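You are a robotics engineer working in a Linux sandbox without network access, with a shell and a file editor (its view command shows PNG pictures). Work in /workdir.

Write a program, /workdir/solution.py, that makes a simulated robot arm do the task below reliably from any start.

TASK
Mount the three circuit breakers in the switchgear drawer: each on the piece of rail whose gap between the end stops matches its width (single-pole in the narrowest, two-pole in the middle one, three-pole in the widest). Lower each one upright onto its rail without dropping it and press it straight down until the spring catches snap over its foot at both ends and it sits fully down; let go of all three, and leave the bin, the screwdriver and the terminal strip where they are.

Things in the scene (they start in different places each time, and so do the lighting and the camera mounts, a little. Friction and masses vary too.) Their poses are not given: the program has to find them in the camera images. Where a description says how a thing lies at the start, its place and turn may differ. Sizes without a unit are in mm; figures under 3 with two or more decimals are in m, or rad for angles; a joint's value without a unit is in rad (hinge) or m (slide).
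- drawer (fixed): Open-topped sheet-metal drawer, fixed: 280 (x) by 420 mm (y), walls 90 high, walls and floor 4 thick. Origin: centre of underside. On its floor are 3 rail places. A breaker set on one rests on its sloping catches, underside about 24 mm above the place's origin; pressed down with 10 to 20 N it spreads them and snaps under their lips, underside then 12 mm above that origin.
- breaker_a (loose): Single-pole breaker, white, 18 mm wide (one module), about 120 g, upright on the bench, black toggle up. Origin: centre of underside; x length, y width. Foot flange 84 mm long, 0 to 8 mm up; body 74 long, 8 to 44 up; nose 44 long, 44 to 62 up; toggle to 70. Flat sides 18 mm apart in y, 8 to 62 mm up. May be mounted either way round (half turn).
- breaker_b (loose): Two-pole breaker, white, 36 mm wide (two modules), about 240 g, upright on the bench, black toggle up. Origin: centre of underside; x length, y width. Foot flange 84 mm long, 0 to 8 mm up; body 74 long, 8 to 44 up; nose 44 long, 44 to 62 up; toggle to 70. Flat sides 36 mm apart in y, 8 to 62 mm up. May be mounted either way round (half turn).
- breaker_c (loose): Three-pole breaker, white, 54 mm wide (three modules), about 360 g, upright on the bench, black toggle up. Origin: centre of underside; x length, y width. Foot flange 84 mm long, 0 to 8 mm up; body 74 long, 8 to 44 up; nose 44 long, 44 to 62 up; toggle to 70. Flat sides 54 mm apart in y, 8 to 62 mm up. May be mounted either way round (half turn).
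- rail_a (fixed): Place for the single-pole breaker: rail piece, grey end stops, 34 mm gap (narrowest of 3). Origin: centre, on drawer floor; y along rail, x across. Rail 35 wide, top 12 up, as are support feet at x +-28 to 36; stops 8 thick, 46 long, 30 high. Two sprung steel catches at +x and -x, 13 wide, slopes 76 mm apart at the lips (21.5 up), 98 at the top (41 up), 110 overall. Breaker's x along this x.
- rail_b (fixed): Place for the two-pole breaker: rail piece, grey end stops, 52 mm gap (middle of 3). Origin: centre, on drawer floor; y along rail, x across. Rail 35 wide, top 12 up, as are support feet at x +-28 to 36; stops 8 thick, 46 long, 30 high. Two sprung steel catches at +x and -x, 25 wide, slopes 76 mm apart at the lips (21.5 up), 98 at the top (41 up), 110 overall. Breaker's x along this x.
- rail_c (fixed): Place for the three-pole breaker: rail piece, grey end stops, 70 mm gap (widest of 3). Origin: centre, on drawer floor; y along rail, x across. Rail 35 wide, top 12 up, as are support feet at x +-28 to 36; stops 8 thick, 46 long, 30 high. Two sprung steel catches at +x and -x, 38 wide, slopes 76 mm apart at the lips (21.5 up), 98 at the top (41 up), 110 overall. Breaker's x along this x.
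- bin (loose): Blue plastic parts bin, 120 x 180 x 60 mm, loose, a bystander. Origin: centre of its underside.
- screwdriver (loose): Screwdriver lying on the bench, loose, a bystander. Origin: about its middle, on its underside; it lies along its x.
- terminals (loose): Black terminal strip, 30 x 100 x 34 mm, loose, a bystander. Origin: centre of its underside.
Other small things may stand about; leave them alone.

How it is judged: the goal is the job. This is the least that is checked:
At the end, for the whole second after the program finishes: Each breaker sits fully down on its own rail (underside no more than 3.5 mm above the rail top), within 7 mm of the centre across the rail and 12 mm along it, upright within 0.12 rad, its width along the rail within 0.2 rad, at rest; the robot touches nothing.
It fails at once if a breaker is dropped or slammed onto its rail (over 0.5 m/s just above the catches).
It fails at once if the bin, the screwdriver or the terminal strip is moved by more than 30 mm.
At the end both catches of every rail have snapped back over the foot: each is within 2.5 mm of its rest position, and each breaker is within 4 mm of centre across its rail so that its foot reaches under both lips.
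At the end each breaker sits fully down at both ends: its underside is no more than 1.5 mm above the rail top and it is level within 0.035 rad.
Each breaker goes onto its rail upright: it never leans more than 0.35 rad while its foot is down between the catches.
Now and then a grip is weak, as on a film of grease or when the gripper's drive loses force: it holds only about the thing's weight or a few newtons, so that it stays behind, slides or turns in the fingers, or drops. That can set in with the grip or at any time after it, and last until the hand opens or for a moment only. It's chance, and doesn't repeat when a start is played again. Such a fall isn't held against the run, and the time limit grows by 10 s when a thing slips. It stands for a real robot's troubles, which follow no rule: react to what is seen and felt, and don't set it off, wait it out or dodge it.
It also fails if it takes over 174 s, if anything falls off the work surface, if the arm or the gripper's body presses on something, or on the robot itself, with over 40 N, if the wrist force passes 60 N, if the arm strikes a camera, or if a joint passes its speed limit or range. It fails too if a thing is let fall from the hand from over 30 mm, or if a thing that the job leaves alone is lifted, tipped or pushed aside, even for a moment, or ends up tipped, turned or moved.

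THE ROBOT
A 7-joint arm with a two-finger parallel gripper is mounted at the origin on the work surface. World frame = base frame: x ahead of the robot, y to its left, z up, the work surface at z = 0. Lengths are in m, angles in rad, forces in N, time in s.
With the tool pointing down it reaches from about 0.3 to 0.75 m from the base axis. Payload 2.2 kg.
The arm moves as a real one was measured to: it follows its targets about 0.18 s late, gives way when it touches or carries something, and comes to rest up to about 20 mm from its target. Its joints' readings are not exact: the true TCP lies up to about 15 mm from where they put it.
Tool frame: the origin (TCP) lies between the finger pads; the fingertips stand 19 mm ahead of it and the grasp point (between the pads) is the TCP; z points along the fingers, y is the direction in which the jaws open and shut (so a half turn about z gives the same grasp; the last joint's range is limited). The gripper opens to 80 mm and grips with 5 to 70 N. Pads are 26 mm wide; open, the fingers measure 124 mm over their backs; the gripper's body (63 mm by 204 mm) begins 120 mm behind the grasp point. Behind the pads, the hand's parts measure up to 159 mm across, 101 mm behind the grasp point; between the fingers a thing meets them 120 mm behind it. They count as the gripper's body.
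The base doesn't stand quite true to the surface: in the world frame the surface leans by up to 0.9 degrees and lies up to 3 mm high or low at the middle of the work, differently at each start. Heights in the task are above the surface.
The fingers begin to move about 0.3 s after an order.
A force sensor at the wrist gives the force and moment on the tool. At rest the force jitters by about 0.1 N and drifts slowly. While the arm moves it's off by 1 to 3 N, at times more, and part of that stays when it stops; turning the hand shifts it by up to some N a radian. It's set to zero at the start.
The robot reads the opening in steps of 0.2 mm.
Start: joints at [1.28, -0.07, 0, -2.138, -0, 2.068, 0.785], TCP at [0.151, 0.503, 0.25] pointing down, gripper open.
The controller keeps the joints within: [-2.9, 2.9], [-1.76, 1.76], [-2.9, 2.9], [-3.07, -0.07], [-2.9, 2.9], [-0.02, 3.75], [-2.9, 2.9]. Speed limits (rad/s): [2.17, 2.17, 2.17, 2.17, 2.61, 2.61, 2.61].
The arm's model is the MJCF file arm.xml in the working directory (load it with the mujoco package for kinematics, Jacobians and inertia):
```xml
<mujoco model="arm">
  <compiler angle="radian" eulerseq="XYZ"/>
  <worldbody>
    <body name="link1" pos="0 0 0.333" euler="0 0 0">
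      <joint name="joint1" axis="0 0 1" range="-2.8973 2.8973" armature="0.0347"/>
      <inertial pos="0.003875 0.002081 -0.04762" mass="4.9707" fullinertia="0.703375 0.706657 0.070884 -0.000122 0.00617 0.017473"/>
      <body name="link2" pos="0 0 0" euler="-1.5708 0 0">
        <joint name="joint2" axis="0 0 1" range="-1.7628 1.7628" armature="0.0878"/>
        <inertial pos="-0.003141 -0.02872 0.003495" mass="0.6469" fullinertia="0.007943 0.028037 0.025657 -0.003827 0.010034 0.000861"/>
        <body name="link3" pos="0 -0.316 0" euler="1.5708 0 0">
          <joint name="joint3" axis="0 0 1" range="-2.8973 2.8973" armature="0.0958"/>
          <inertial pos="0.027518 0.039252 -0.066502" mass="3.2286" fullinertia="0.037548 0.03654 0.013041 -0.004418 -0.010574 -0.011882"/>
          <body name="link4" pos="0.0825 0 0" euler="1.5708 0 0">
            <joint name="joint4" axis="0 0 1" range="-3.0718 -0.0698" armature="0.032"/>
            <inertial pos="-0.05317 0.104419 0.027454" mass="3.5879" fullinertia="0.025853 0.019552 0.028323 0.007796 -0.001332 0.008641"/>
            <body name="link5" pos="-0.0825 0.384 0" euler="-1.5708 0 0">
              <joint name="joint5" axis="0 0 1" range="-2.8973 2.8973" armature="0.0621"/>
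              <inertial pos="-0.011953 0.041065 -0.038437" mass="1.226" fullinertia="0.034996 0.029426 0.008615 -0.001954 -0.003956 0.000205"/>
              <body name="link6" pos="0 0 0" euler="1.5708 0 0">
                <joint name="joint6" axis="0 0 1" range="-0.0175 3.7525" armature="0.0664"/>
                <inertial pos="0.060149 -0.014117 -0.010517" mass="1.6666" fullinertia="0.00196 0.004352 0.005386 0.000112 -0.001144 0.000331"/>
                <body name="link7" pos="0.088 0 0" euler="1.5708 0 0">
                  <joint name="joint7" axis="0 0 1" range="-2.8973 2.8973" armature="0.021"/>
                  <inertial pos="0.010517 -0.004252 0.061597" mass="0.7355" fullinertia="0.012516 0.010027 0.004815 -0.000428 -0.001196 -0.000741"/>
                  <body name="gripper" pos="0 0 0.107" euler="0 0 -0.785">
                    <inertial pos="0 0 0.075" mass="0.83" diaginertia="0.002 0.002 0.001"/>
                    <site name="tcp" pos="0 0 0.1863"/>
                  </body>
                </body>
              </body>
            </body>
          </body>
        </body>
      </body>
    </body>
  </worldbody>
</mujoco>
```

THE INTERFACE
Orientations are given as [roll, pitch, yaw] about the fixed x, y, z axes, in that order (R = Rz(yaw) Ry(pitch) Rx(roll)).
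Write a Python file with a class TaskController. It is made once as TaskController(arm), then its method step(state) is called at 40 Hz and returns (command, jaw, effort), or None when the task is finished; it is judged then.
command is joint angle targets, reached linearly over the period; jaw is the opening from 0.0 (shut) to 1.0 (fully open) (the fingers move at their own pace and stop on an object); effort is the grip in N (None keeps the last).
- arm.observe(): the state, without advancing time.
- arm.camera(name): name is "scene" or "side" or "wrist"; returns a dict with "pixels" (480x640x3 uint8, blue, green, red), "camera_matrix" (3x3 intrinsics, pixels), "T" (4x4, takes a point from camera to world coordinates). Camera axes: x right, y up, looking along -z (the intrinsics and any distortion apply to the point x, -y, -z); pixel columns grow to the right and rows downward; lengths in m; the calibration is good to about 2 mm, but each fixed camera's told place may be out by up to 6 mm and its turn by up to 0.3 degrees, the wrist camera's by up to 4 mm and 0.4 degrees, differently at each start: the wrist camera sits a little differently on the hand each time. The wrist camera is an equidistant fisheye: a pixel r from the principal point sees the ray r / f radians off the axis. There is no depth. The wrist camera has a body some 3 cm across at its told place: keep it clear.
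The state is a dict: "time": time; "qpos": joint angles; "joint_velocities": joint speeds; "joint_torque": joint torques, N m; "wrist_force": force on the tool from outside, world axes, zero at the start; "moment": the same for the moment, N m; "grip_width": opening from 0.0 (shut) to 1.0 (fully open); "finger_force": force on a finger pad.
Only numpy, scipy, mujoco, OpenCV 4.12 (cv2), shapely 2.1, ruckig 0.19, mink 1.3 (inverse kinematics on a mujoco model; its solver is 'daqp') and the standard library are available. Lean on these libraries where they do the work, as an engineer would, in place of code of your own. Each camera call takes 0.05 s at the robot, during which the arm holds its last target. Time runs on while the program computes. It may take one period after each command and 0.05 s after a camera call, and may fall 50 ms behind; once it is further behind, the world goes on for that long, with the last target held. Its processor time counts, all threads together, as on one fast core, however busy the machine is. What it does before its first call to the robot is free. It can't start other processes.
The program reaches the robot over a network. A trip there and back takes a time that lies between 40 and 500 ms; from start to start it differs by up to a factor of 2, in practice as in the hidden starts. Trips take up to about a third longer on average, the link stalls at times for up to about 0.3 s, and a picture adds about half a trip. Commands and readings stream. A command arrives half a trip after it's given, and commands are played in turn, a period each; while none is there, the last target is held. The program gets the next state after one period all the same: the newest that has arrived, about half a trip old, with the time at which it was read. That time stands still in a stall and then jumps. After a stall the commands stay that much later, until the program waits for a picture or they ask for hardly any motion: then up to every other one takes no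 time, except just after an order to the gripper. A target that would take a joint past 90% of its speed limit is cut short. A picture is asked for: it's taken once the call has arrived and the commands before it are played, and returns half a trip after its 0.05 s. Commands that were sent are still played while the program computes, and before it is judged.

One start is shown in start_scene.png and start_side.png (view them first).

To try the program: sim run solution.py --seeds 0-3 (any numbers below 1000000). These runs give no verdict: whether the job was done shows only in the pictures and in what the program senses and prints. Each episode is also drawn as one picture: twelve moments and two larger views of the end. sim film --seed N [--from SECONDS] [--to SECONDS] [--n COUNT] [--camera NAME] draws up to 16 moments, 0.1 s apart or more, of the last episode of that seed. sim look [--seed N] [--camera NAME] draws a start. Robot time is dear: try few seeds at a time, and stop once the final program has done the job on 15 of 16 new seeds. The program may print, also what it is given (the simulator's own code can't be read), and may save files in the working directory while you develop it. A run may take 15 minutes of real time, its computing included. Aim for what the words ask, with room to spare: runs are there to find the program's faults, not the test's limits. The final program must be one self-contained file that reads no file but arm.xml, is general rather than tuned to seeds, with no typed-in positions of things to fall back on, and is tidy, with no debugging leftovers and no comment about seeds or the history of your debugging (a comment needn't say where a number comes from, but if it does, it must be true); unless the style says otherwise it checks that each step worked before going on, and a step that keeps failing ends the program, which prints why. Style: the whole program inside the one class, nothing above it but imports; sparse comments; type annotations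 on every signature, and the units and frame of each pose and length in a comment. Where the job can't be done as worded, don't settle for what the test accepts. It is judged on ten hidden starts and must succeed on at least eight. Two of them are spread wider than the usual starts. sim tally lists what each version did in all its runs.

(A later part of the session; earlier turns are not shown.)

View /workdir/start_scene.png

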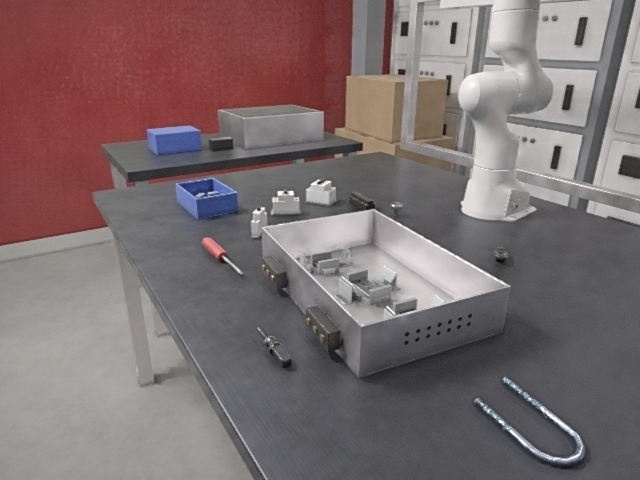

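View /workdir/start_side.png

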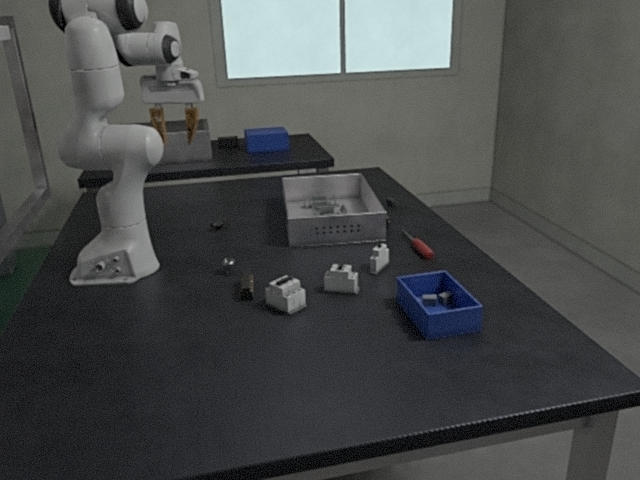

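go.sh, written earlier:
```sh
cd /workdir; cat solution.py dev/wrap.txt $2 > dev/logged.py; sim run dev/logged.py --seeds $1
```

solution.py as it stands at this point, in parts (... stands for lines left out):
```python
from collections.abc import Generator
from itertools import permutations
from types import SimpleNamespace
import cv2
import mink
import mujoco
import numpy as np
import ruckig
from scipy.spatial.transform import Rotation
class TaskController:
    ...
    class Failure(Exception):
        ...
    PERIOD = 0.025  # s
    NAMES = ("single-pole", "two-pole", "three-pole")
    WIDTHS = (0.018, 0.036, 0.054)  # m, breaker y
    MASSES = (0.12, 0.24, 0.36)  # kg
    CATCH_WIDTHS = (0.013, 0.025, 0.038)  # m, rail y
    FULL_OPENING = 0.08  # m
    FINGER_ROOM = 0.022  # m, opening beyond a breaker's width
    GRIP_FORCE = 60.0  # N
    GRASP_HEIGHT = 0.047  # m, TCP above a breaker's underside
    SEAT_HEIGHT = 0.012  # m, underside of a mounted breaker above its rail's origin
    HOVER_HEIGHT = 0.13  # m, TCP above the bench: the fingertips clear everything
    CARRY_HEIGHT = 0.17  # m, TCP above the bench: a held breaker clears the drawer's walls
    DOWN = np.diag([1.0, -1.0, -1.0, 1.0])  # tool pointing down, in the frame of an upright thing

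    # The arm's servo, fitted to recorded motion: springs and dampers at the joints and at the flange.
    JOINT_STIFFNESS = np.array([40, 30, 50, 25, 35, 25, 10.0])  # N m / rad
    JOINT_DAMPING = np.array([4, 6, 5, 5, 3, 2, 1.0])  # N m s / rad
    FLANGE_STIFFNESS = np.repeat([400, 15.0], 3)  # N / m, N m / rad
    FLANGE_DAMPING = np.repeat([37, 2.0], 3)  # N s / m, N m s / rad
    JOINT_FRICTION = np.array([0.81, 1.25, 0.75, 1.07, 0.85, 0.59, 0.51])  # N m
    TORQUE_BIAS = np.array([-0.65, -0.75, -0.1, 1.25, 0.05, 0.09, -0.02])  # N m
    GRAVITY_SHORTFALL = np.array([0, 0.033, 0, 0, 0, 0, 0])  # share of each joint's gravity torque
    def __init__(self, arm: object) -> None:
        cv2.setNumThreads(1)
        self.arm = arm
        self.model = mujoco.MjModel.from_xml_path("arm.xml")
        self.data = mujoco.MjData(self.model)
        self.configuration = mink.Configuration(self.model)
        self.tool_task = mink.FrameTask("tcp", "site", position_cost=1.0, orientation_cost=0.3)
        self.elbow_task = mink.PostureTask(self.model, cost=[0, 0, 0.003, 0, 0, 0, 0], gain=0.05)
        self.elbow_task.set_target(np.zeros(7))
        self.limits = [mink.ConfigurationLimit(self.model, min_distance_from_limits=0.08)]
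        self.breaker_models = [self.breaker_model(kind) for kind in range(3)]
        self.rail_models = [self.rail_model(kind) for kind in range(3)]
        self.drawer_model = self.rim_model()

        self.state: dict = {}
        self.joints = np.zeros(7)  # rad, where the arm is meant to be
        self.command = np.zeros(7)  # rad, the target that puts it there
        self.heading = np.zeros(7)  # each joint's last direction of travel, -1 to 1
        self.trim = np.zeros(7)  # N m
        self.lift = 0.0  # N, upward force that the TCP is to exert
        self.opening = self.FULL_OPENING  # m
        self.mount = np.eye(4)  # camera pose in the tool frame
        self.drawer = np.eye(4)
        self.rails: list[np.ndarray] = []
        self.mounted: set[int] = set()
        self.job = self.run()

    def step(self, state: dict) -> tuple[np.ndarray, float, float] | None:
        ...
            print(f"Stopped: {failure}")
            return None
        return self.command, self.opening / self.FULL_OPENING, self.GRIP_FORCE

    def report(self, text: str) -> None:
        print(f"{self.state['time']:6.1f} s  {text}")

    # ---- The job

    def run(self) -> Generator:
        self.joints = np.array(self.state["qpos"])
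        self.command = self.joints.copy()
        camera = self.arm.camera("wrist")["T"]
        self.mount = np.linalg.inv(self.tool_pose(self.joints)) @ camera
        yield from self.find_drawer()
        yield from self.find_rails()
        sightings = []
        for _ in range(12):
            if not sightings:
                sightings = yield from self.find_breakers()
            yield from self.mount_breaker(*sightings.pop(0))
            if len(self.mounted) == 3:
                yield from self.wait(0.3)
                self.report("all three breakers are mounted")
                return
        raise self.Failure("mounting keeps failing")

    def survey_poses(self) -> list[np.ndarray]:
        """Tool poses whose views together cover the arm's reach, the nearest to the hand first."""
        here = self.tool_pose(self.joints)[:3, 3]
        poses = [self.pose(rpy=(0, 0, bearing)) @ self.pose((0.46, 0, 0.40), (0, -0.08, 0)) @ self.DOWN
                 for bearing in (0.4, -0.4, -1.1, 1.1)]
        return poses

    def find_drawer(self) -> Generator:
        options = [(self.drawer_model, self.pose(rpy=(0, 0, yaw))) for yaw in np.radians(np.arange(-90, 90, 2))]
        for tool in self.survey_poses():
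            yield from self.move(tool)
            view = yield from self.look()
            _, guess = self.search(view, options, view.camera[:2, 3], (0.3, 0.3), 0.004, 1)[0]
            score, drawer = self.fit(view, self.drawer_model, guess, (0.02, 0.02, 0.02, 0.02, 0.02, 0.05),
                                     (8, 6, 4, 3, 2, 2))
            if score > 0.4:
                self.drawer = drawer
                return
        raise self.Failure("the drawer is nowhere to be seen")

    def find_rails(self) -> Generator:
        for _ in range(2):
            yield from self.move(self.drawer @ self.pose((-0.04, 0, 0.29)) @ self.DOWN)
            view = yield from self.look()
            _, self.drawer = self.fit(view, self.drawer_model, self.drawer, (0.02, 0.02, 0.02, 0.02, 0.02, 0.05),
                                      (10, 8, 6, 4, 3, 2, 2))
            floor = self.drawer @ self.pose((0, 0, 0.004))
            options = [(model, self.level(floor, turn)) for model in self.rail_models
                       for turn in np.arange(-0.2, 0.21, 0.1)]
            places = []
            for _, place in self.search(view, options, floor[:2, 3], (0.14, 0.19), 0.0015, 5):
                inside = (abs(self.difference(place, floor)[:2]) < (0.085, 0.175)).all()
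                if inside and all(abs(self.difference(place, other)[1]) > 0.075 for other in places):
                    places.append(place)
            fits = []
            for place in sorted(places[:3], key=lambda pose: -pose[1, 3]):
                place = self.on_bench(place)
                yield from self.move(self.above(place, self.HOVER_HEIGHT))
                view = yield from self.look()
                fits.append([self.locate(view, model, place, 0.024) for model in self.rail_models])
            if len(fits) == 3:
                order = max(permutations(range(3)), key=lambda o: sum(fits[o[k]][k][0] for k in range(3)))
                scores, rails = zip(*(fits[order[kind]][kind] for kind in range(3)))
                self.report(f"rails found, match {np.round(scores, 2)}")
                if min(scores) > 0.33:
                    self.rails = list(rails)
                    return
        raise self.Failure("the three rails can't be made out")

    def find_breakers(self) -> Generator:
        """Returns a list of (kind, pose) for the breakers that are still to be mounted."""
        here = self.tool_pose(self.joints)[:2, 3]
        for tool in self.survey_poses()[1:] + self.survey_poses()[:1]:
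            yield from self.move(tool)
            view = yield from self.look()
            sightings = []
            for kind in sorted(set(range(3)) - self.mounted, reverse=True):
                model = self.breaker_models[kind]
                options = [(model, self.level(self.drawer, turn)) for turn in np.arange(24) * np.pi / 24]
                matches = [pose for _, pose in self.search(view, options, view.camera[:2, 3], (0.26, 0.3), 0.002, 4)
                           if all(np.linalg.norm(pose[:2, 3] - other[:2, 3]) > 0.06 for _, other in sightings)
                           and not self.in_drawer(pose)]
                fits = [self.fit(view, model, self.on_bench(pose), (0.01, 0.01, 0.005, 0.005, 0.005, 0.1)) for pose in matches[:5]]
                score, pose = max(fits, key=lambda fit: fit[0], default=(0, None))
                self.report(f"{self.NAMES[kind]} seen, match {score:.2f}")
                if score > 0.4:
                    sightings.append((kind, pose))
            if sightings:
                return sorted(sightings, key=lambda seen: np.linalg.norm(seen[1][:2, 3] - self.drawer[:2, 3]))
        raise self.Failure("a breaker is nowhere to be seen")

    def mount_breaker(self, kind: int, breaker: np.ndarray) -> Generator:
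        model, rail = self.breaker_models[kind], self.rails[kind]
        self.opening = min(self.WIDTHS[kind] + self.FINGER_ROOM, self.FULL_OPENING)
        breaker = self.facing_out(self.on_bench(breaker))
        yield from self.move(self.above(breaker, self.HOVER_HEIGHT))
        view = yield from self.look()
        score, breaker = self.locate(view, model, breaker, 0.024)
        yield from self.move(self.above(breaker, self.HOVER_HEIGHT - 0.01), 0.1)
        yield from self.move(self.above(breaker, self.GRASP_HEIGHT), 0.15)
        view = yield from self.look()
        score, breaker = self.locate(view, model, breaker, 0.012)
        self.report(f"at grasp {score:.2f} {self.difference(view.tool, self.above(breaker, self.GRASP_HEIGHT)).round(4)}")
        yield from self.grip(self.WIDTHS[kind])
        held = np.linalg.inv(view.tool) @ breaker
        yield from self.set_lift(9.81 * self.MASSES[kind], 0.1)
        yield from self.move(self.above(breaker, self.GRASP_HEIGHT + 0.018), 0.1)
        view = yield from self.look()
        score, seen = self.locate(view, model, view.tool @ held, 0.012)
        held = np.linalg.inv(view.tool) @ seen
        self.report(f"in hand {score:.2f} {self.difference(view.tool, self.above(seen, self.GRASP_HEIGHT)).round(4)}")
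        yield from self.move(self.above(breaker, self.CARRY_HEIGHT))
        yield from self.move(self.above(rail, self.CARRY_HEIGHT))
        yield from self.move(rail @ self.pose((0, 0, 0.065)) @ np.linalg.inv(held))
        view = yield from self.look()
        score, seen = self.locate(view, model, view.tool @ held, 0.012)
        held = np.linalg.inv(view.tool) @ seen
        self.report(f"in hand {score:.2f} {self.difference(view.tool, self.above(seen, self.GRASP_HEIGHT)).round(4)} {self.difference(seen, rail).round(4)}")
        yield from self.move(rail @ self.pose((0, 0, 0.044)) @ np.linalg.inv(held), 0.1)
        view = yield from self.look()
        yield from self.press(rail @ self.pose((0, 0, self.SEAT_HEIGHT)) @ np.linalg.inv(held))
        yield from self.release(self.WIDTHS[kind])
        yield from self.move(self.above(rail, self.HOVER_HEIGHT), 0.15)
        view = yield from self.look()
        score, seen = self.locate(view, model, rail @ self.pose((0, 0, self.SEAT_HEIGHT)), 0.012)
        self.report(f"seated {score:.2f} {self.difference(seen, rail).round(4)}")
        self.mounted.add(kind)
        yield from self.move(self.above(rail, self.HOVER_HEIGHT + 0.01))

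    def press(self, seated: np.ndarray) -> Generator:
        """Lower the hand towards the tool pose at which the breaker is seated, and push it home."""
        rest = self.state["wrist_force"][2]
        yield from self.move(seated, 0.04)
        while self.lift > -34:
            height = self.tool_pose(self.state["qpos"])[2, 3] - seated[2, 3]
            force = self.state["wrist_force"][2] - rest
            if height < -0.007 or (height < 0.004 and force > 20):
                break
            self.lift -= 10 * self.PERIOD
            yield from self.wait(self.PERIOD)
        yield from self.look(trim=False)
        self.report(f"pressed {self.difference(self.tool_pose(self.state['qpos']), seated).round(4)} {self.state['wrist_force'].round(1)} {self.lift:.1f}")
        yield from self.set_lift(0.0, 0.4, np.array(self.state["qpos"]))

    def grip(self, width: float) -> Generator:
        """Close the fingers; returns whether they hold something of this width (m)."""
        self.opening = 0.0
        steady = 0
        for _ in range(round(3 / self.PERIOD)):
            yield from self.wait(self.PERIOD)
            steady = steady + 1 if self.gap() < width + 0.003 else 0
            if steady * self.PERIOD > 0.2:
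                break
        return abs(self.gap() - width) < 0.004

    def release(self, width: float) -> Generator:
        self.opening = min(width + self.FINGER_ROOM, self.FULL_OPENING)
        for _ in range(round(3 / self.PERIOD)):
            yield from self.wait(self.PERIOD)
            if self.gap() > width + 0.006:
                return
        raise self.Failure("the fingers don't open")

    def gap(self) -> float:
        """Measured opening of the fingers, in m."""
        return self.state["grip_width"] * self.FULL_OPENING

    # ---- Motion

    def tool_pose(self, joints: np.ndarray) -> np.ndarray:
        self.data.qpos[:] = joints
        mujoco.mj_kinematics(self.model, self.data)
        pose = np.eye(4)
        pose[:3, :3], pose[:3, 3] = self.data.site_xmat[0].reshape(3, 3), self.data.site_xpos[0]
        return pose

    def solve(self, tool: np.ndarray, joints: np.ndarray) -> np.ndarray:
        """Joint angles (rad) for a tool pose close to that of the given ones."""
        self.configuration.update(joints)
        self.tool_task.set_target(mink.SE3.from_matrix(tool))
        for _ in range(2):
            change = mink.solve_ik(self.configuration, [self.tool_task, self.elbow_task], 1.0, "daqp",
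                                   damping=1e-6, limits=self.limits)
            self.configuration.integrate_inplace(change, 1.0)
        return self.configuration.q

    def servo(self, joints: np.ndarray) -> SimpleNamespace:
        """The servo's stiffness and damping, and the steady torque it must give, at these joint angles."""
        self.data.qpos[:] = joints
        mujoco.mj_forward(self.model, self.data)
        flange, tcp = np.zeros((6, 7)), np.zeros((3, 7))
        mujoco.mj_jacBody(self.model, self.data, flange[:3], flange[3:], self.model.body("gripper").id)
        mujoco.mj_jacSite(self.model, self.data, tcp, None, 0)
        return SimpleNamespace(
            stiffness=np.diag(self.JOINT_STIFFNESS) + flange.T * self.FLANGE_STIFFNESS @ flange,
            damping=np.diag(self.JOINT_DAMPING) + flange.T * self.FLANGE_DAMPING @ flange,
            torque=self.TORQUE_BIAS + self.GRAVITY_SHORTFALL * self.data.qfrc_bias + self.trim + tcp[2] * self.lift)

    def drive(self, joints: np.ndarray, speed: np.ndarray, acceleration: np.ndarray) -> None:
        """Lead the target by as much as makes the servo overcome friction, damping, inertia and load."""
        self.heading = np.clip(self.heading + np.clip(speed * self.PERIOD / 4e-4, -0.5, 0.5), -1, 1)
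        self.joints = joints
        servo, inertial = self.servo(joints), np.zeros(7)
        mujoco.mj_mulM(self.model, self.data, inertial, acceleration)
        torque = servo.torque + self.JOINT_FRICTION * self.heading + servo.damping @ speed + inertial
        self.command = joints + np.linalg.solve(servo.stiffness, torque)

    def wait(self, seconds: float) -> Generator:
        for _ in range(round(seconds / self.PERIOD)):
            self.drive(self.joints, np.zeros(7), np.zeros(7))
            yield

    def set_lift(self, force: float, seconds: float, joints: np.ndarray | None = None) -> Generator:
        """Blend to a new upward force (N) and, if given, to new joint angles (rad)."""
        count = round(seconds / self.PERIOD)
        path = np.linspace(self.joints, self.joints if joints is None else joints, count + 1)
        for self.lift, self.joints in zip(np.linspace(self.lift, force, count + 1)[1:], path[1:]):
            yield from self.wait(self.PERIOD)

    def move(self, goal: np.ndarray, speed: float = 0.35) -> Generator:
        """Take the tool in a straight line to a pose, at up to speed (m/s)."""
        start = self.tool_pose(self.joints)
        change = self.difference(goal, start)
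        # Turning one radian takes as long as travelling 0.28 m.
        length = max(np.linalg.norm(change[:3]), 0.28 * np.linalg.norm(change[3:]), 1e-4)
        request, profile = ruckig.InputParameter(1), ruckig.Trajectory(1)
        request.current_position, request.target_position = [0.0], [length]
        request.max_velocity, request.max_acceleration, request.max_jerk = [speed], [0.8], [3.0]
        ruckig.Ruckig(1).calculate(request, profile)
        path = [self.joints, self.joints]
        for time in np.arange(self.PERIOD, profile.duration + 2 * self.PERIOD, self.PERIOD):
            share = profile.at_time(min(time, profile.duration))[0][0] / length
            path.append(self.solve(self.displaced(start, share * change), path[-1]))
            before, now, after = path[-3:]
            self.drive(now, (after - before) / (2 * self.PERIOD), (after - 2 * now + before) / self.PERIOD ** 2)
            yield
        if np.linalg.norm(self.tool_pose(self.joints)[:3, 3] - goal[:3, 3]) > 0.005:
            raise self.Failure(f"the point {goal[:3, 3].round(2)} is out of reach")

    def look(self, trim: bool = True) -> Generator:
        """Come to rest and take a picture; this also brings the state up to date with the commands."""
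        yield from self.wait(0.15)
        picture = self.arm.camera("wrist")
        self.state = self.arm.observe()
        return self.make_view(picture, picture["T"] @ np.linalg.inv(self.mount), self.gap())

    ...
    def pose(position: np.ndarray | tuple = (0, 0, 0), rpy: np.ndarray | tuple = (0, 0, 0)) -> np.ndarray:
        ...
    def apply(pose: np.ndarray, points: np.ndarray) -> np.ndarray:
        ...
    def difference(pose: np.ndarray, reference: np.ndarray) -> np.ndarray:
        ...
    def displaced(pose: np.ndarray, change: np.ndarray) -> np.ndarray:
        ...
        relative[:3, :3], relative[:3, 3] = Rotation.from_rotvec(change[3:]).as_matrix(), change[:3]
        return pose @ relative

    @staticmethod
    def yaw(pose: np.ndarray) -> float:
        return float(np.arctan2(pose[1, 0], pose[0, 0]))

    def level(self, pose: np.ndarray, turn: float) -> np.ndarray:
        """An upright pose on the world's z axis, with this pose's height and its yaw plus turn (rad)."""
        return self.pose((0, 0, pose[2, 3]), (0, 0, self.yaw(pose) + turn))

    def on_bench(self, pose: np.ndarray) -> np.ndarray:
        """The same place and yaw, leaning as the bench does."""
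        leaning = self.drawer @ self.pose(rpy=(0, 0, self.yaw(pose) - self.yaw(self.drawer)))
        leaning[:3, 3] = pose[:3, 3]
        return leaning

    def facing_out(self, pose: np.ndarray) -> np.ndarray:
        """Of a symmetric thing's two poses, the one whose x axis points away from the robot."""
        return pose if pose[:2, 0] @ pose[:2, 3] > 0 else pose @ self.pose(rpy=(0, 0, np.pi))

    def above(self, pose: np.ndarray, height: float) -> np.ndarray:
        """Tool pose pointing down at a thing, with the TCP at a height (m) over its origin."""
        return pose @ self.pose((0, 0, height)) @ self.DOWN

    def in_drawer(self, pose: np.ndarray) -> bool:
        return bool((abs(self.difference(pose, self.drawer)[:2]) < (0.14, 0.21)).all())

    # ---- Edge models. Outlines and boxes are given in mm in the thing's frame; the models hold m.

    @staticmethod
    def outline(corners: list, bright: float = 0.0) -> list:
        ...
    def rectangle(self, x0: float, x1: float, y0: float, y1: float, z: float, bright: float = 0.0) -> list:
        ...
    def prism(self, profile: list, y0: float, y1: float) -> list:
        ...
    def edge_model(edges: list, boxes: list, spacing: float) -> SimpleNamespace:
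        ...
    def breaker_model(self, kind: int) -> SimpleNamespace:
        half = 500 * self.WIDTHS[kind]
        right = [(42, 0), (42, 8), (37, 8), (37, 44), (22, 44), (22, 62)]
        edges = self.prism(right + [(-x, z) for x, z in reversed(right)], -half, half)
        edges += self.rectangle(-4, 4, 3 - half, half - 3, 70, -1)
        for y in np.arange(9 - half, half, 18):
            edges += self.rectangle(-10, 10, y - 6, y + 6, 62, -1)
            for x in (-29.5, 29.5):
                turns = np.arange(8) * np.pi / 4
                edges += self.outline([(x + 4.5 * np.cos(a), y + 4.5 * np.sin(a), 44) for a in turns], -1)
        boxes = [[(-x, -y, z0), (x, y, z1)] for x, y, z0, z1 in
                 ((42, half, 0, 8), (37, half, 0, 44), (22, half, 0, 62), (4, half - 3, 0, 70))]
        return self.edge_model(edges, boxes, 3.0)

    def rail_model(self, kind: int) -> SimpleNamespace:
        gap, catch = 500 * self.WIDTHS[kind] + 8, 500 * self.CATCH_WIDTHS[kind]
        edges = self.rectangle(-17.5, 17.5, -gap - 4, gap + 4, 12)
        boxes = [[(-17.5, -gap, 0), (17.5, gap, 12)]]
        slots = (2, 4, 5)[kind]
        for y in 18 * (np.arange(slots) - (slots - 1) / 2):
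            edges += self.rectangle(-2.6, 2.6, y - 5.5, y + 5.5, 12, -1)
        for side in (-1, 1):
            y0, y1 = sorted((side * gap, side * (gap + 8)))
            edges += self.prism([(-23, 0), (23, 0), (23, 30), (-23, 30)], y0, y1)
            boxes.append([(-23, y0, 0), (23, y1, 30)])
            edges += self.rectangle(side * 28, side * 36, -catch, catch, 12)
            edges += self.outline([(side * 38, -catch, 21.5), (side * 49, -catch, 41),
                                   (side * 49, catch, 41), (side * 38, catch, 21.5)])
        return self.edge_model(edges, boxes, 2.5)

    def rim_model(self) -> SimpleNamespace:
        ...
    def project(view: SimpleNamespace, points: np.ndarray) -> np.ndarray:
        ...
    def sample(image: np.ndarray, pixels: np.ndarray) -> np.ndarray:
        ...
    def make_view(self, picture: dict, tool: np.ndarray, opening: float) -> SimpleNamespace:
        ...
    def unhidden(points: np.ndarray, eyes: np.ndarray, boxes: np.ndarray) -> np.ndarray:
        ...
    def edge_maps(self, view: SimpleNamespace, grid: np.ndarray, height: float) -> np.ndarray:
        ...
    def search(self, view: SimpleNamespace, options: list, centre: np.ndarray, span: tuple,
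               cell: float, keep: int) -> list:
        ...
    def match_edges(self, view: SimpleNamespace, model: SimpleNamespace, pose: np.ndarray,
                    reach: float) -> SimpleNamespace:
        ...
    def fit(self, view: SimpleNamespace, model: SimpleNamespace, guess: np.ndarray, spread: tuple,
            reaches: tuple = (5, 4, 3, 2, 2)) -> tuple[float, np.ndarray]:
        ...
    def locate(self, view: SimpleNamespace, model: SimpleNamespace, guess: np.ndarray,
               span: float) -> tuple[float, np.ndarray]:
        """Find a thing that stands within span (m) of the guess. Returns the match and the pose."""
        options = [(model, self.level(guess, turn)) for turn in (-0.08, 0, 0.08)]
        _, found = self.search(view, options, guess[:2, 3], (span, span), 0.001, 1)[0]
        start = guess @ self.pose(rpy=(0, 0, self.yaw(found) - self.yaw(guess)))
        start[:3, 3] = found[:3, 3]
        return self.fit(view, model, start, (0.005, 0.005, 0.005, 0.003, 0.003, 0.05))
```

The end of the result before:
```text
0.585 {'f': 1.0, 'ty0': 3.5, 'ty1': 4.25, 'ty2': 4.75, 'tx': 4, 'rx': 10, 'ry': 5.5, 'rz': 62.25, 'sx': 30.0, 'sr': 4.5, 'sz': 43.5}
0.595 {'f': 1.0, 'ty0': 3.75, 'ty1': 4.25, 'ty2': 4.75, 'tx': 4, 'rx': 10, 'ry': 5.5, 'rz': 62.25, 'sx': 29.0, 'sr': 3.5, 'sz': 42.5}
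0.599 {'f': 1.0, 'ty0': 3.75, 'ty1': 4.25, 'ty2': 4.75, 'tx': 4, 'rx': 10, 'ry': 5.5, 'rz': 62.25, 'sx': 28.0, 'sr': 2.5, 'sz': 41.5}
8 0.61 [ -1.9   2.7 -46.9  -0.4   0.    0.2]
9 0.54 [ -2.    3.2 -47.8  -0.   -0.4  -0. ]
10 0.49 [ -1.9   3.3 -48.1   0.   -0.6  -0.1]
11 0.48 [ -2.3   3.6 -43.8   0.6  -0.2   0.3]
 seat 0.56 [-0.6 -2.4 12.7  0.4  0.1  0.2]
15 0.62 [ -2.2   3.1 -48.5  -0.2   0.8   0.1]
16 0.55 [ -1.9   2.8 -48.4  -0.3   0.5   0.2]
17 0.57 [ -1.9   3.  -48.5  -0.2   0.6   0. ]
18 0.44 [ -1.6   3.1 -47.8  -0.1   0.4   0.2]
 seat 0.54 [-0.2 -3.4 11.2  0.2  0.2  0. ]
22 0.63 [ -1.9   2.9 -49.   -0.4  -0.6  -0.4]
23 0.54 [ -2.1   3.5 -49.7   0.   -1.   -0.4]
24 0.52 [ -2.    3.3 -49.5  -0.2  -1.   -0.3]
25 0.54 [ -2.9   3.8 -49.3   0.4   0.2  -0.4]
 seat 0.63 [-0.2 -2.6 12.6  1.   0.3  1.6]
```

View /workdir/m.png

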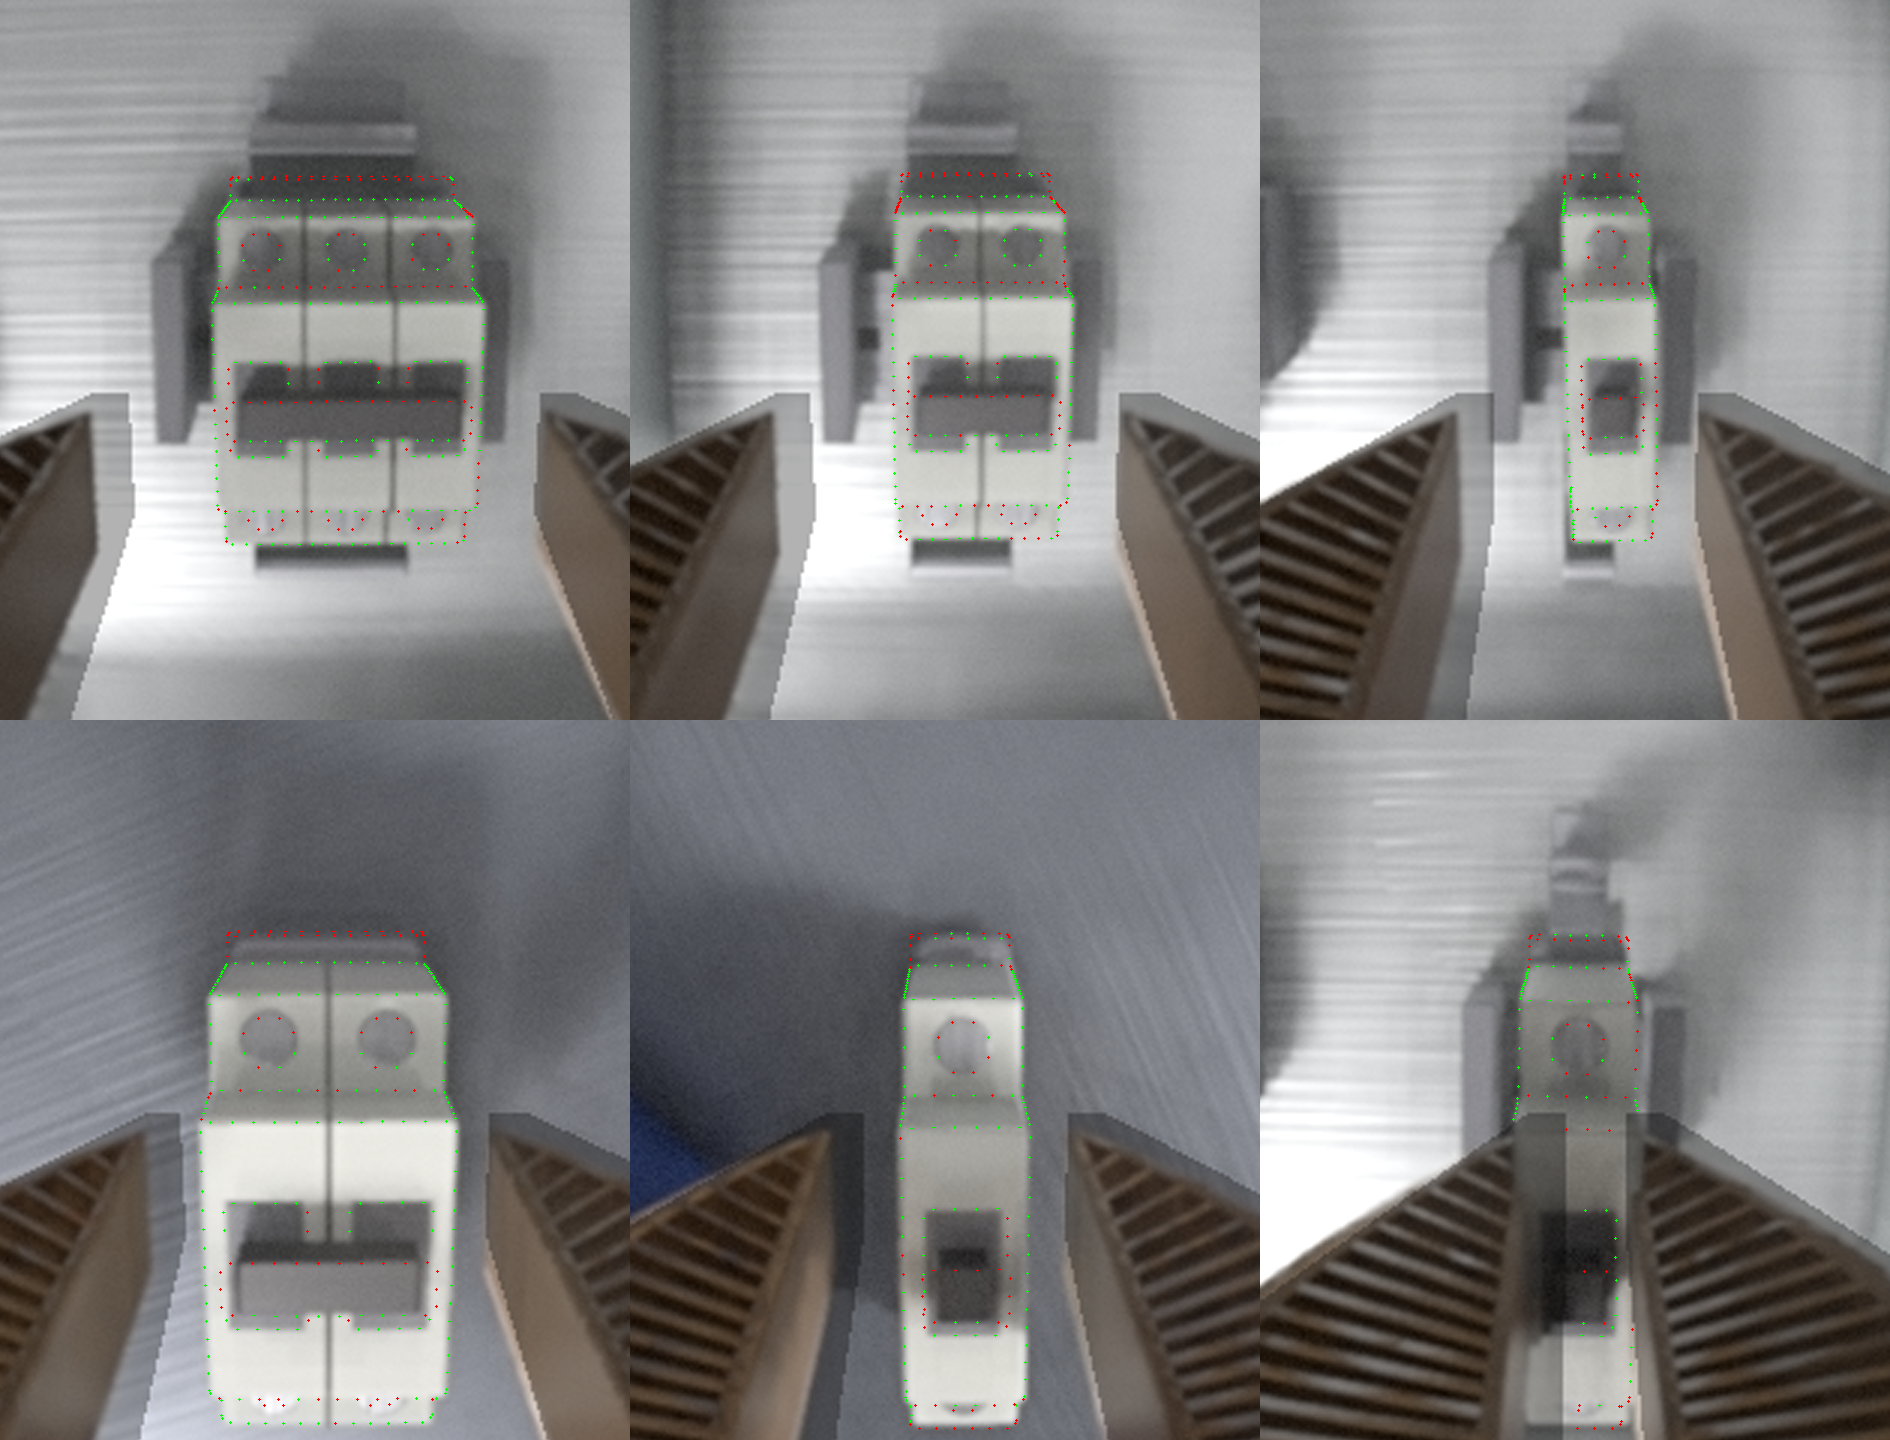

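```bash
cd /workdir; python - <<'EOF'
s=open('solution.py').read()
a=s.index('    # ---- The job'); b=s.index('    def grip(')
s=s[:a]+'''    # ---- The job

    def run(self) -> Generator:
        self.joints = np.array(self.state["qpos"])
        self.mount = np.linalg.inv(self.tool_pose(self.joints)) @ self.arm.camera("wrist")["T"]
        yield from self.find_drawer()
        yield from self.find_rails()
        for _ in range(6):
            for kind, breaker in (yield from self.find_breakers()):
                if not (yield from self.mount_breaker(kind, breaker)):
                    break
            if len(self.mounted) == 3:
                self.report("all three breakers are mounted")
                return
        raise self.Failure("a breaker keeps getting lost")

    def survey_pose(self, bearing: float) -> np.ndarray:
        """Tool pose from which the camera sees the arm's reach around a bearing (rad) from the base."""
        return self.pose(rpy=(0, 0, bearing)) @ self.pose((0.46, 0, 0.40), (0, -0.08, 0)) @ self.DOWN

    def find_drawer(self) -> Generator:
        options = [(self.drawer_model, self.pose(rpy=(0, 0, yaw))) for yaw in np.radians(np.arange(-90, 90, 2))]
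        for bearing in (0.4, -0.4, -1.1, 1.1):
            yield from self.move(self.survey_pose(bearing))
            view = yield from self.look()
            _, guess = self.search(view, options, view.camera[:2, 3], (0.3, 0.3), 0.004, 1)[0]
            if self.fit_drawer(view, guess):
                return
        raise self.Failure("the drawer is nowhere to be seen")

    def fit_drawer(self, view: SimpleNamespace, guess: np.ndarray) -> bool:
        score, drawer = self.fit(view, self.drawer_model, guess, (0.02,) * 5 + (0.05,), (10, 8, 6, 4, 3, 2, 2))
        if score > 0.4:
            self.drawer = drawer
        return score > 0.4

    def find_rails(self) -> Generator:
        for shift in (-0.04, -0.08):
            yield from self.move(self.drawer @ self.pose((shift, 0, 0.29)) @ self.DOWN)
            view = yield from self.look()
            self.fit_drawer(view, self.drawer)
            floor = self.drawer @ self.pose((0, 0, 0.004))
            options = [(model, self.level(floor, turn)) for model in self.rail_models
                       for turn in np.linspace(-0.2, 0.2, 5)]
            places = []
            for _, place in self.search(view, options, floor[:2, 3], (0.14, 0.19), 0.0015, 5):
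                inside = (abs(self.difference(place, floor)[:2]) < (0.085, 0.175)).all()
                if inside and all(abs(self.difference(place, other)[1]) > 0.075 for other in places):
                    places.append(self.leaning(place))
            fits = []
            for place in sorted(places[:3], key=lambda pose: -pose[1, 3]):
                fits.append((yield from self.measure_rail(place)))
            if len(fits) == 3:
                order = max(permutations(range(3)), key=lambda at: sum(fits[at[k]][k][0] for k in range(3)))
                scores, self.rails = zip(*(fits[order[kind]][kind] for kind in range(3)))
                self.report(f"rails matched {np.round(scores, 2)}")
                if min(scores) > 0.33:
                    return
        raise self.Failure("the three rails can't be made out")

    def measure_rail(self, place: np.ndarray) -> Generator:
        """Returns (match, pose) for each kind of rail at this place. The pose is measured with the
        hand about where it will hold the breaker, so that the errors of the joint readings cancel."""
        yield from self.move(self.above(place, self.HOVER_HEIGHT))
        view = yield from self.look()
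        fits = [self.locate(view, model, place, 0.024) for model in self.rail_models]
        kind = int(np.argmax([score for score, _ in fits]))
        score, rail = fits[kind]
        yield from self.move(self.above(rail, 0.085))
        view = yield from self.look()
        low_score, low_rail = self.locate(view, self.rail_models[kind], rail, 0.006)
        if low_score > 0.7 * score:
            fits[kind] = score, low_rail
        yield from self.move(self.above(rail, self.HOVER_HEIGHT))
        return fits

    def find_breakers(self) -> Generator:
        """Returns (kind, pose) of breakers that are still to be mounted, the nearest to the drawer first."""
        for bearing in (-0.4, 0.4, -1.1, 1.1):
            yield from self.move(self.survey_pose(bearing))
            view = yield from self.look()
            sightings = self.spot_breakers(view)
            if sightings:
                return sorted(sightings, key=lambda seen: np.linalg.norm(seen[1][:2, 3] - self.drawer[:2, 3]))
        raise self.Failure("a breaker is nowhere to be seen")

    def spot_breakers(self, view: SimpleNamespace) -> list[tuple[int, np.ndarray]]:
        sightings = []
        taken = [self.rails[kind] for kind in self.mounted]
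        # Widest first, since a narrow breaker looks like part of a wide one.
        for kind in sorted(set(range(3)) - self.mounted, reverse=True):
            model = self.breaker_models[kind]
            options = [(model, self.level(self.drawer, turn)) for turn in np.arange(24) * np.pi / 24]
            matches = [pose for _, pose in self.search(view, options, view.camera[:2, 3], (0.26, 0.3), 0.002, 4)
                       if all(np.linalg.norm(pose[:2, 3] - other[:2, 3]) > 0.05 for other in taken)]
            fits = [self.fit(view, model, self.leaning(pose), self.STANDING) for pose in matches[:8]]
            score, pose = max(fits, key=lambda fit: fit[0], default=(0.0, None))
            if score > self.GOOD_MATCH:
                sightings.append((kind, pose))
                taken.append(pose)
        return sightings

    def mount_breaker(self, kind: int, breaker: np.ndarray) -> Generator:
        """Look at the breaker and do what it needs next, until it is seen seated. False if it is lost."""
        name, rail = self.NAMES[kind], self.rails[kind]
        seat = rail @ self.pose((0, 0, self.SEAT_HEIGHT))
        pressed = False
        for _ in range(6):
            breaker = yield from self.inspect(kind, breaker)
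            if breaker is None:
                self.report(f"the {name} is not where it was expected")
                return False
            off = self.difference(breaker, seat)
            if pressed and (abs(off) < (0.0035, 0.01, 0.004, 0.05, 0.03, 0.15)).all():
                self.report(f"the {name} is seated: off by {np.round(1000 * off[:3], 1)} mm, {np.round(off[3:], 3)} rad")
                self.mounted.add(kind)
                return True
            held = yield from self.grasp(kind, breaker)
            if held is not None and not (abs(off) < (0.008, 0.01, 0.02, 0.15, 0.25, 0.15)).all():
                held = yield from self.carry(kind, breaker, held)
            if held is not None:
                pressed = yield from self.press(kind, seat @ np.linalg.inv(held))
                breaker = seat
            yield from self.release(kind)
        raise self.Failure(f"the {name} won't go onto its rail")

    def inspect(self, kind: int, guess: np.ndarray) -> Generator:
        """Look at a breaker from above. Returns its pose, or None if it isn't there."""
        guess = self.facing_out(self.leaning(guess))
        self.opening = self.open_width(kind)
        tool = self.above(guess, 0.0)
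        tool[2, 3] = self.bench_height(guess) + self.HOVER_HEIGHT
        yield from self.move(tool)
        view = yield from self.look()
        model = self.breaker_models[kind]
        fits = [self.locate(view, model, guess @ self.pose((0, 0, rise)), 0.024) for rise in (0, 0.012)]
        fits = [self.fit(view, model, pose @ self.pose(rpy=(0, pitch, 0)), self.LOOSE)
                for _, pose in fits for pitch in (-0.12, 0, 0.12)]
        score, breaker = max(fits, key=lambda fit: fit[0])
        return breaker if score > self.GOOD_MATCH else None

    def grasp(self, kind: int, breaker: np.ndarray) -> Generator:
        """Close the fingers on a breaker's sides. Returns its pose in the tool frame, or None."""
        goal = self.above(self.leaning(breaker), self.GRASP_HEIGHT)
        yield from self.move(goal @ self.pose((0, 0, -0.06)))
        for _ in range(3):
            yield from self.move(goal, 0.15)
            view = yield from self.look()
            score, seen = self.fit(view, self.breaker_models[kind], breaker, self.LOOSE, (10, 8, 6, 4, 3, 2, 2))
            if score > self.GOOD_MATCH:
                breaker = seen
            off = self.difference(view.tool, self.above(self.leaning(breaker), self.GRASP_HEIGHT))
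            if (abs(off[:3]) < 0.004).all():
                if (yield from self.grip(self.WIDTHS[kind])):
                    return np.linalg.inv(view.tool) @ breaker
                break
            if abs(off[:3]).max() > 0.012:
                break
            goal = self.displaced(goal, -off)
        self.report(f"missed the {self.NAMES[kind]}")
        return None

    def carry(self, kind: int, breaker: np.ndarray, held: np.ndarray) -> Generator:
        """Bring a gripped breaker to just above its catches. Returns its pose in the tool frame there,
        or None if it has been lost or has had to be put back."""
        name, rail = self.NAMES[kind], self.rails[kind]
        pickup = self.tool_pose(self.joints)
        yield from self.set_lift(9.81 * self.MASSES[kind], 0.1)
        yield from self.move(pickup @ self.pose((0, 0, -0.018)), 0.1)
        lifted = yield from self.check_hold(kind, held)
        if lifted is None or (abs(self.difference(lifted, held)[[2, 4]]) > (0.006, 0.15)).any():
            self.report(f"the {name} slipped as it was lifted")
            yield from self.move(pickup, 0.06)
            return None
        aloft = [self.at_height(tool, self.CARRY_HEIGHT) for tool in (pickup, self.above(rail, 0.0))]
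        for tool in aloft + [rail @ self.pose((0, 0, 0.07)) @ np.linalg.inv(lifted)]:
            yield from self.move(tool)
            if not self.holding(kind):
                break
        arrived = yield from self.check_hold(kind, lifted)
        if arrived is not None:
            yield from self.move(rail @ self.pose((0, 0, 0.046)) @ np.linalg.inv(arrived), 0.15)
        elif self.holding(kind):
            self.report(f"the {name} has shifted too far in the fingers: putting it back")
            for tool in (*aloft[::-1], pickup @ self.pose((0, 0, -0.04))):
                yield from self.move(tool)
            yield from self.move(pickup, 0.04)
        else:
            self.report(f"the {name} fell from the fingers")
        return arrived

    def check_hold(self, kind: int, held: np.ndarray) -> Generator:
        """Measure the breaker's pose in the tool frame, allowing for sliding and turning. None if it is gone."""
        view = yield from self.look()
        if not self.holding(kind):
            return None
        starts = [view.tool @ self.pose((0, 0, slide), (0, turn, 0)) @ held
                  for slide in (0, 0.009, 0.018, 0.027) for turn in (0, -0.15, 0.15, -0.3, 0.3)]
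        fits = [self.fit(view, self.breaker_models[kind], start, self.GRIPPED, (8, 5, 3, 2)) for start in starts]
        score, breaker = max(fits, key=lambda fit: fit[0])
        return np.linalg.inv(view.tool) @ breaker if score > 0.8 * self.GOOD_MATCH else None

    def press(self, kind: int, seated: np.ndarray) -> Generator:
        """Push the breaker home; seated is the tool pose once it is. Returns whether it took the full push."""
        weight = self.lift
        rest = self.state["wrist_force"][2]
        yield from self.move(seated, 0.04)
        firm = False
        while not firm and self.lift > weight - 36 and self.holding(kind):
            height = self.tool_pose(self.state["qpos"])[2, 3] - seated[2, 3]
            if height < -0.01:
                self.report(f"the fingers slid down the {self.NAMES[kind]}")
                break
            firm = height < 0.005 and self.state["wrist_force"][2] - rest > 21
            self.lift -= 12 * self.PERIOD
            yield from self.wait(self.PERIOD)
        yield from self.set_lift(0.0, 0.4, np.array(self.state["qpos"]))
        return firm

    def open_width(self, kind: int) -> float:
        """Opening (m) with which the fingers pass a breaker's sides."""
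        return min(self.WIDTHS[kind] + self.FINGER_ROOM, self.FULL_OPENING)

    def holding(self, kind: int) -> bool:
        return abs(self.gap() - self.WIDTHS[kind] + 0.002) < 0.005

'''+'''    def grip(self, width: float) -> Generator:
        """Close the fingers; returns whether they have stopped on something of this width (m)."""
        self.opening = 0.0
        shut = 0
        for _ in range(round(3 / self.PERIOD)):
            yield from self.wait(self.PERIOD)
            shut += self.gap() < width + 0.002
            if shut * self.PERIOD > 0.2:
                break
        return abs(self.gap() - width + 0.002) < 0.005

    def release(self, kind: int) -> Generator:
        """Open the fingers and draw them straight up."""
        yield from self.set_lift(0.0, 0.1)
        self.opening = self.open_width(kind)
        for _ in range(round(3 / self.PERIOD)):
            yield from self.wait(self.PERIOD)
            if self.gap() > self.opening - 0.008:
                yield from self.move(self.at_height(self.tool_pose(self.joints), self.HOVER_HEIGHT), 0.2)
                return
        raise self.Failure("the fingers don't open")

'''+s[s.index('    def gap('):]
a=s.index('    def level('); b=s.index('    def facing_out')
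s=s[:a]+'''    def level(self, pose: np.ndarray, turn: float) -> np.ndarray:
        """An upright pose on the world's z axis, with this pose's height and its yaw plus turn (rad)."""
        return self.pose((0, 0, pose[2, 3]), (0, 0, self.yaw(pose) + turn))

    def leaning(self, pose: np.ndarray) -> np.ndarray:
        """The same place and yaw, standing square to the bench."""
        leaning = self.drawer @ self.pose(rpy=(0, 0, self.yaw(pose) - self.yaw(self.drawer)))
        leaning[:3, 3] = pose[:3, 3]
        return leaning

    def bench_height(self, pose: np.ndarray) -> float:
        """World z (m) of the bench below a pose."""
        return pose[2, 3] - self.difference(pose, self.drawer)[2]

    def at_height(self, pose: np.ndarray, height: float) -> np.ndarray:
        """The pose moved straight up or down to a height (m) above the bench."""
        return self.pose(self.drawer[:3, 2] * (height - self.difference(pose, self.drawer)[2])) @ pose

'''+s[b:]
s=s.replace('''        tool = self.above(guess, 0.0)
        tool[2, 3] = self.bench_height(guess) + self.HOVER_HEIGHT
        yield from self.move(tool)
''','''        yield from self.move(self.at_height(self.above(guess, 0.0), self.HOVER_HEIGHT))
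''')
s=s.replace('''    def bench_height(self, pose: np.ndarray) -> float:
        """World z (m) of the bench below a pose."""
        return pose[2, 3] - self.difference(pose, self.drawer)[2]

''','')
s=s.replace("HOVER_HEIGHT = 0.13 ","HOVER_HEIGHT = 0.135 ")
s=s.replace('''
    # The arm's servo''','''
    # Uncertainty of a guessed pose along and about its own axes (m, rad), and the least match to trust.
    STANDING = (0.008, 0.008, 0.006, 0.004, 0.004, 0.08)
    LOOSE = (0.008, 0.008, 0.008, 0.02, 0.06, 0.05)
    GRIPPED = (0.008, 0.003, 0.008, 0.004, 0.1, 0.02)
    GOOD_MATCH = 0.42

    # The arm's servo''')
s=s.replace("self.fit(view, model, start, (0.005, 0.005, 0.005, 0.003, 0.003, 0.05))","self.fit(view, model, start, self.STANDING)")
s=s.replace("        self.trim = np.zeros(7)  # N m\n","").replace(" + self.trim","").replace("def look(self, trim: bool = True)","def look(self)")
a=s.index('        right = [(42, 0)'); b=s.index('    def rail_model')
s=s[:a]+'''        toggle = half - 3.5 - 0.5 * kind
        right = [(37, 8), (37, 44), (22, 44), (22, 62)]
        edges = self.prism(right + [(-x, z) for x, z in reversed(right)], -half, half)
        edges += self.prism([(-42, 0), (42, 0), (42, 8), (-42, 8)], 1 - half, half - 1)
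        edges += self.prism([(-4, 62), (4, 62), (4, 70), (-4, 70)], -toggle, toggle)
        for y in np.arange(9 - half, half, 18):
            edges += self.rectangle(-10, 10, y - 5.5, y + 5.5, 62, -1)
            for x in (-29.5, 29.5):
                turns = np.arange(8) * np.pi / 4
                edges += self.outline([(x + 4.9 * np.cos(a), y + 4.9 * np.sin(a), 44) for a in turns], -1)
        boxes = [[(-x, -y, z0), (x, y, z1)] for x, y, z0, z1 in
                 ((42, half - 1, 0, 8), (37, half, 8, 44), (22, half, 8, 62), (4, toggle, 8, 70))]
        return self.edge_model(edges, boxes, 3.0)

'''+s[b:]
open('solution.py','w').write(s)
EOF
time bash dev/go.sh 2-7
```

```text
seed 2: ran (127.53 s, 2.98 s of it while the program computed)
  peaks (forces smoothed over 0.04 s; joint_speed as a share of its limit): {'wrist_N': 27.42, 'joint_speed': 0.49}
  printed:
      18.8 s  [7] rails matched [0.45 0.48 0.45]
      41.5 s  [13] the two-pole is seated: off by [ 2.1 -2.1  1.6] mm, [ 0.013 -0.019  0.003] rad
      61.7 s  [18] the three-pole is seated: off by [ 1.5 -2.7  2.7] mm, [ 0.002 -0.017  0.001] rad
     123.5 s  [32] the fingers slid down the single-pole
    Stopped: the single-pole won't go onto its rail
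    saved 8
seed 3: ran (81.61 s, 2.62 s of it while the program computed)
  peaks (forces smoothed over 0.04 s; joint_speed as a share of its limit): {'wrist_N': 25.14, 'joint_speed': 0.49}
  printed:
      18.4 s  [7] rails matched [0.53 0.54 0.58]
      39.7 s  [13] the three-pole is seated: off by [ 0.2 -2.3  1.3] mm, [ 0.002  0.004 -0.006] rad
      59.8 s  [18] the single-pole is seated: off by [ 1.4 -1.8  2.5] mm, [ 0.015  0.001 -0.006] rad
      80.0 s  [23] the two-pole is seated: off by [ 0.7 -1.5  1.5] mm, [ 0.007  0.001 -0.009] rad
      80.0 s  [23] all three breakers are mounted
    saved 7
seed 4: ran (73.34 s, 2.42 s of it while the program computed)
  peaks (forces smoothed over 0.04 s; joint_speed as a share of its limit): {'wrist_N': 16.52, 'joint_speed': 0.41}
  printed:
      16.9 s  [7] rails matched [0.47 0.45 0.48]
      36.1 s  [13] the single-pole is seated: off by [ 1.2 -1.   1.2] mm, [ 0.004  0.    -0.012] rad
      53.3 s  [18] the three-pole is seated: off by [ 1.2 -2.1  0.8] mm, [-0.003  0.001 -0.009] rad
      71.8 s  [23] the two-pole is seated: off by [ 1.3 -2.3  1. ] mm, [-0.001 -0.    -0.005] rad
      71.8 s  [23] all three breakers are mounted
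    saved 6
seed 5: ran (74.73 s, 2.7 s of it while the program computed)
  peaks (forces smoothed over 0.04 s; joint_speed as a share of its limit): {'wrist_N': 21.16, 'joint_speed': 0.73}
  printed:
      16.9 s  [7] rails matched [0.48 0.5  0.47]
      36.2 s  [13] the two-pole is seated: off by [ 0.4 -2.8  1. ] mm, [ 0.011  0.004 -0.003] rad
      53.6 s  [18] the single-pole is seated: off by [ 1.6 -0.4  3.1] mm, [ 0.015  0.007 -0.02 ] rad
      73.1 s  [23] the three-pole is seated: off by [ 1.2 -3.3  1.8] mm, [0.004 0.004 0.001] rad
      73.1 s  [23] all three breakers are mounted
    saved 5
seed 6: ran (85.76 s, 2.42 s of it while the program computed)
  peaks (forces smoothed over 0.04 s; joint_speed as a share of its limit): {'wrist_N': 26.6, 'joint_speed': 0.5}
  printed:
      19.3 s  [7] rails matched [0.53 0.52 0.58]
      42.4 s  [13] the three-pole is seated: off by [ 0.1 -2.6 -0.3] mm, [-0.003  0.007  0.001] rad
      63.3 s  [18] the single-pole is seated: off by [ 0.7 -0.2  1.5] mm, [ 0.013  0.002 -0.034] rad
      84.1 s  [23] the two-pole is seated: off by [ 1.3 -2.1  1.1] mm, [-0.     0.001 -0.001] rad
      84.1 s  [23] all three breakers are mounted
    saved 10
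seed 7: ran (80.9 s, 2.49 s of it while the program computed)
  peaks (forces smoothed over 0.04 s; joint_speed as a share of its limit): {'wrist_N': 24.6, 'joint_speed': 0.55}
  printed:
      17.9 s  [7] rails matched [0.49 0.5  0.54]
      38.9 s  [13] the three-pole is seated: off by [-0.6 -3.1 -0.4] mm, [-0.004  0.012  0.003] rad
      58.4 s  [18] the single-pole is seated: off by [ 0.2 -2.7 -0.3] mm, [ 0.012 -0.008  0.009] rad
      79.3 s  [23] the two-pole is seated: off by [-0.2 -3.3 -0.9] mm, [ 0.001  0.008 -0.004] rad
      79.3 s  [23] all three breakers are mounted
    saved 9
seed 2 drawn, picture: /workdir/pics/film_10_2.png
seed 3 drawn, picture: /workdir/pics/film_10_3.png
seed 4 drawn, picture: /workdir/pics/film_10_4.png
seed 5 drawn, picture: /workdir/pics/film_10_5.png
seed 6 drawn, picture: /workdir/pics/film_10_6.png
seed 7 drawn, picture: /workdir/pics/film_10_7.png
6 run

real	3m32.245s
user	0m0.036s
sys	0m0.012s
```

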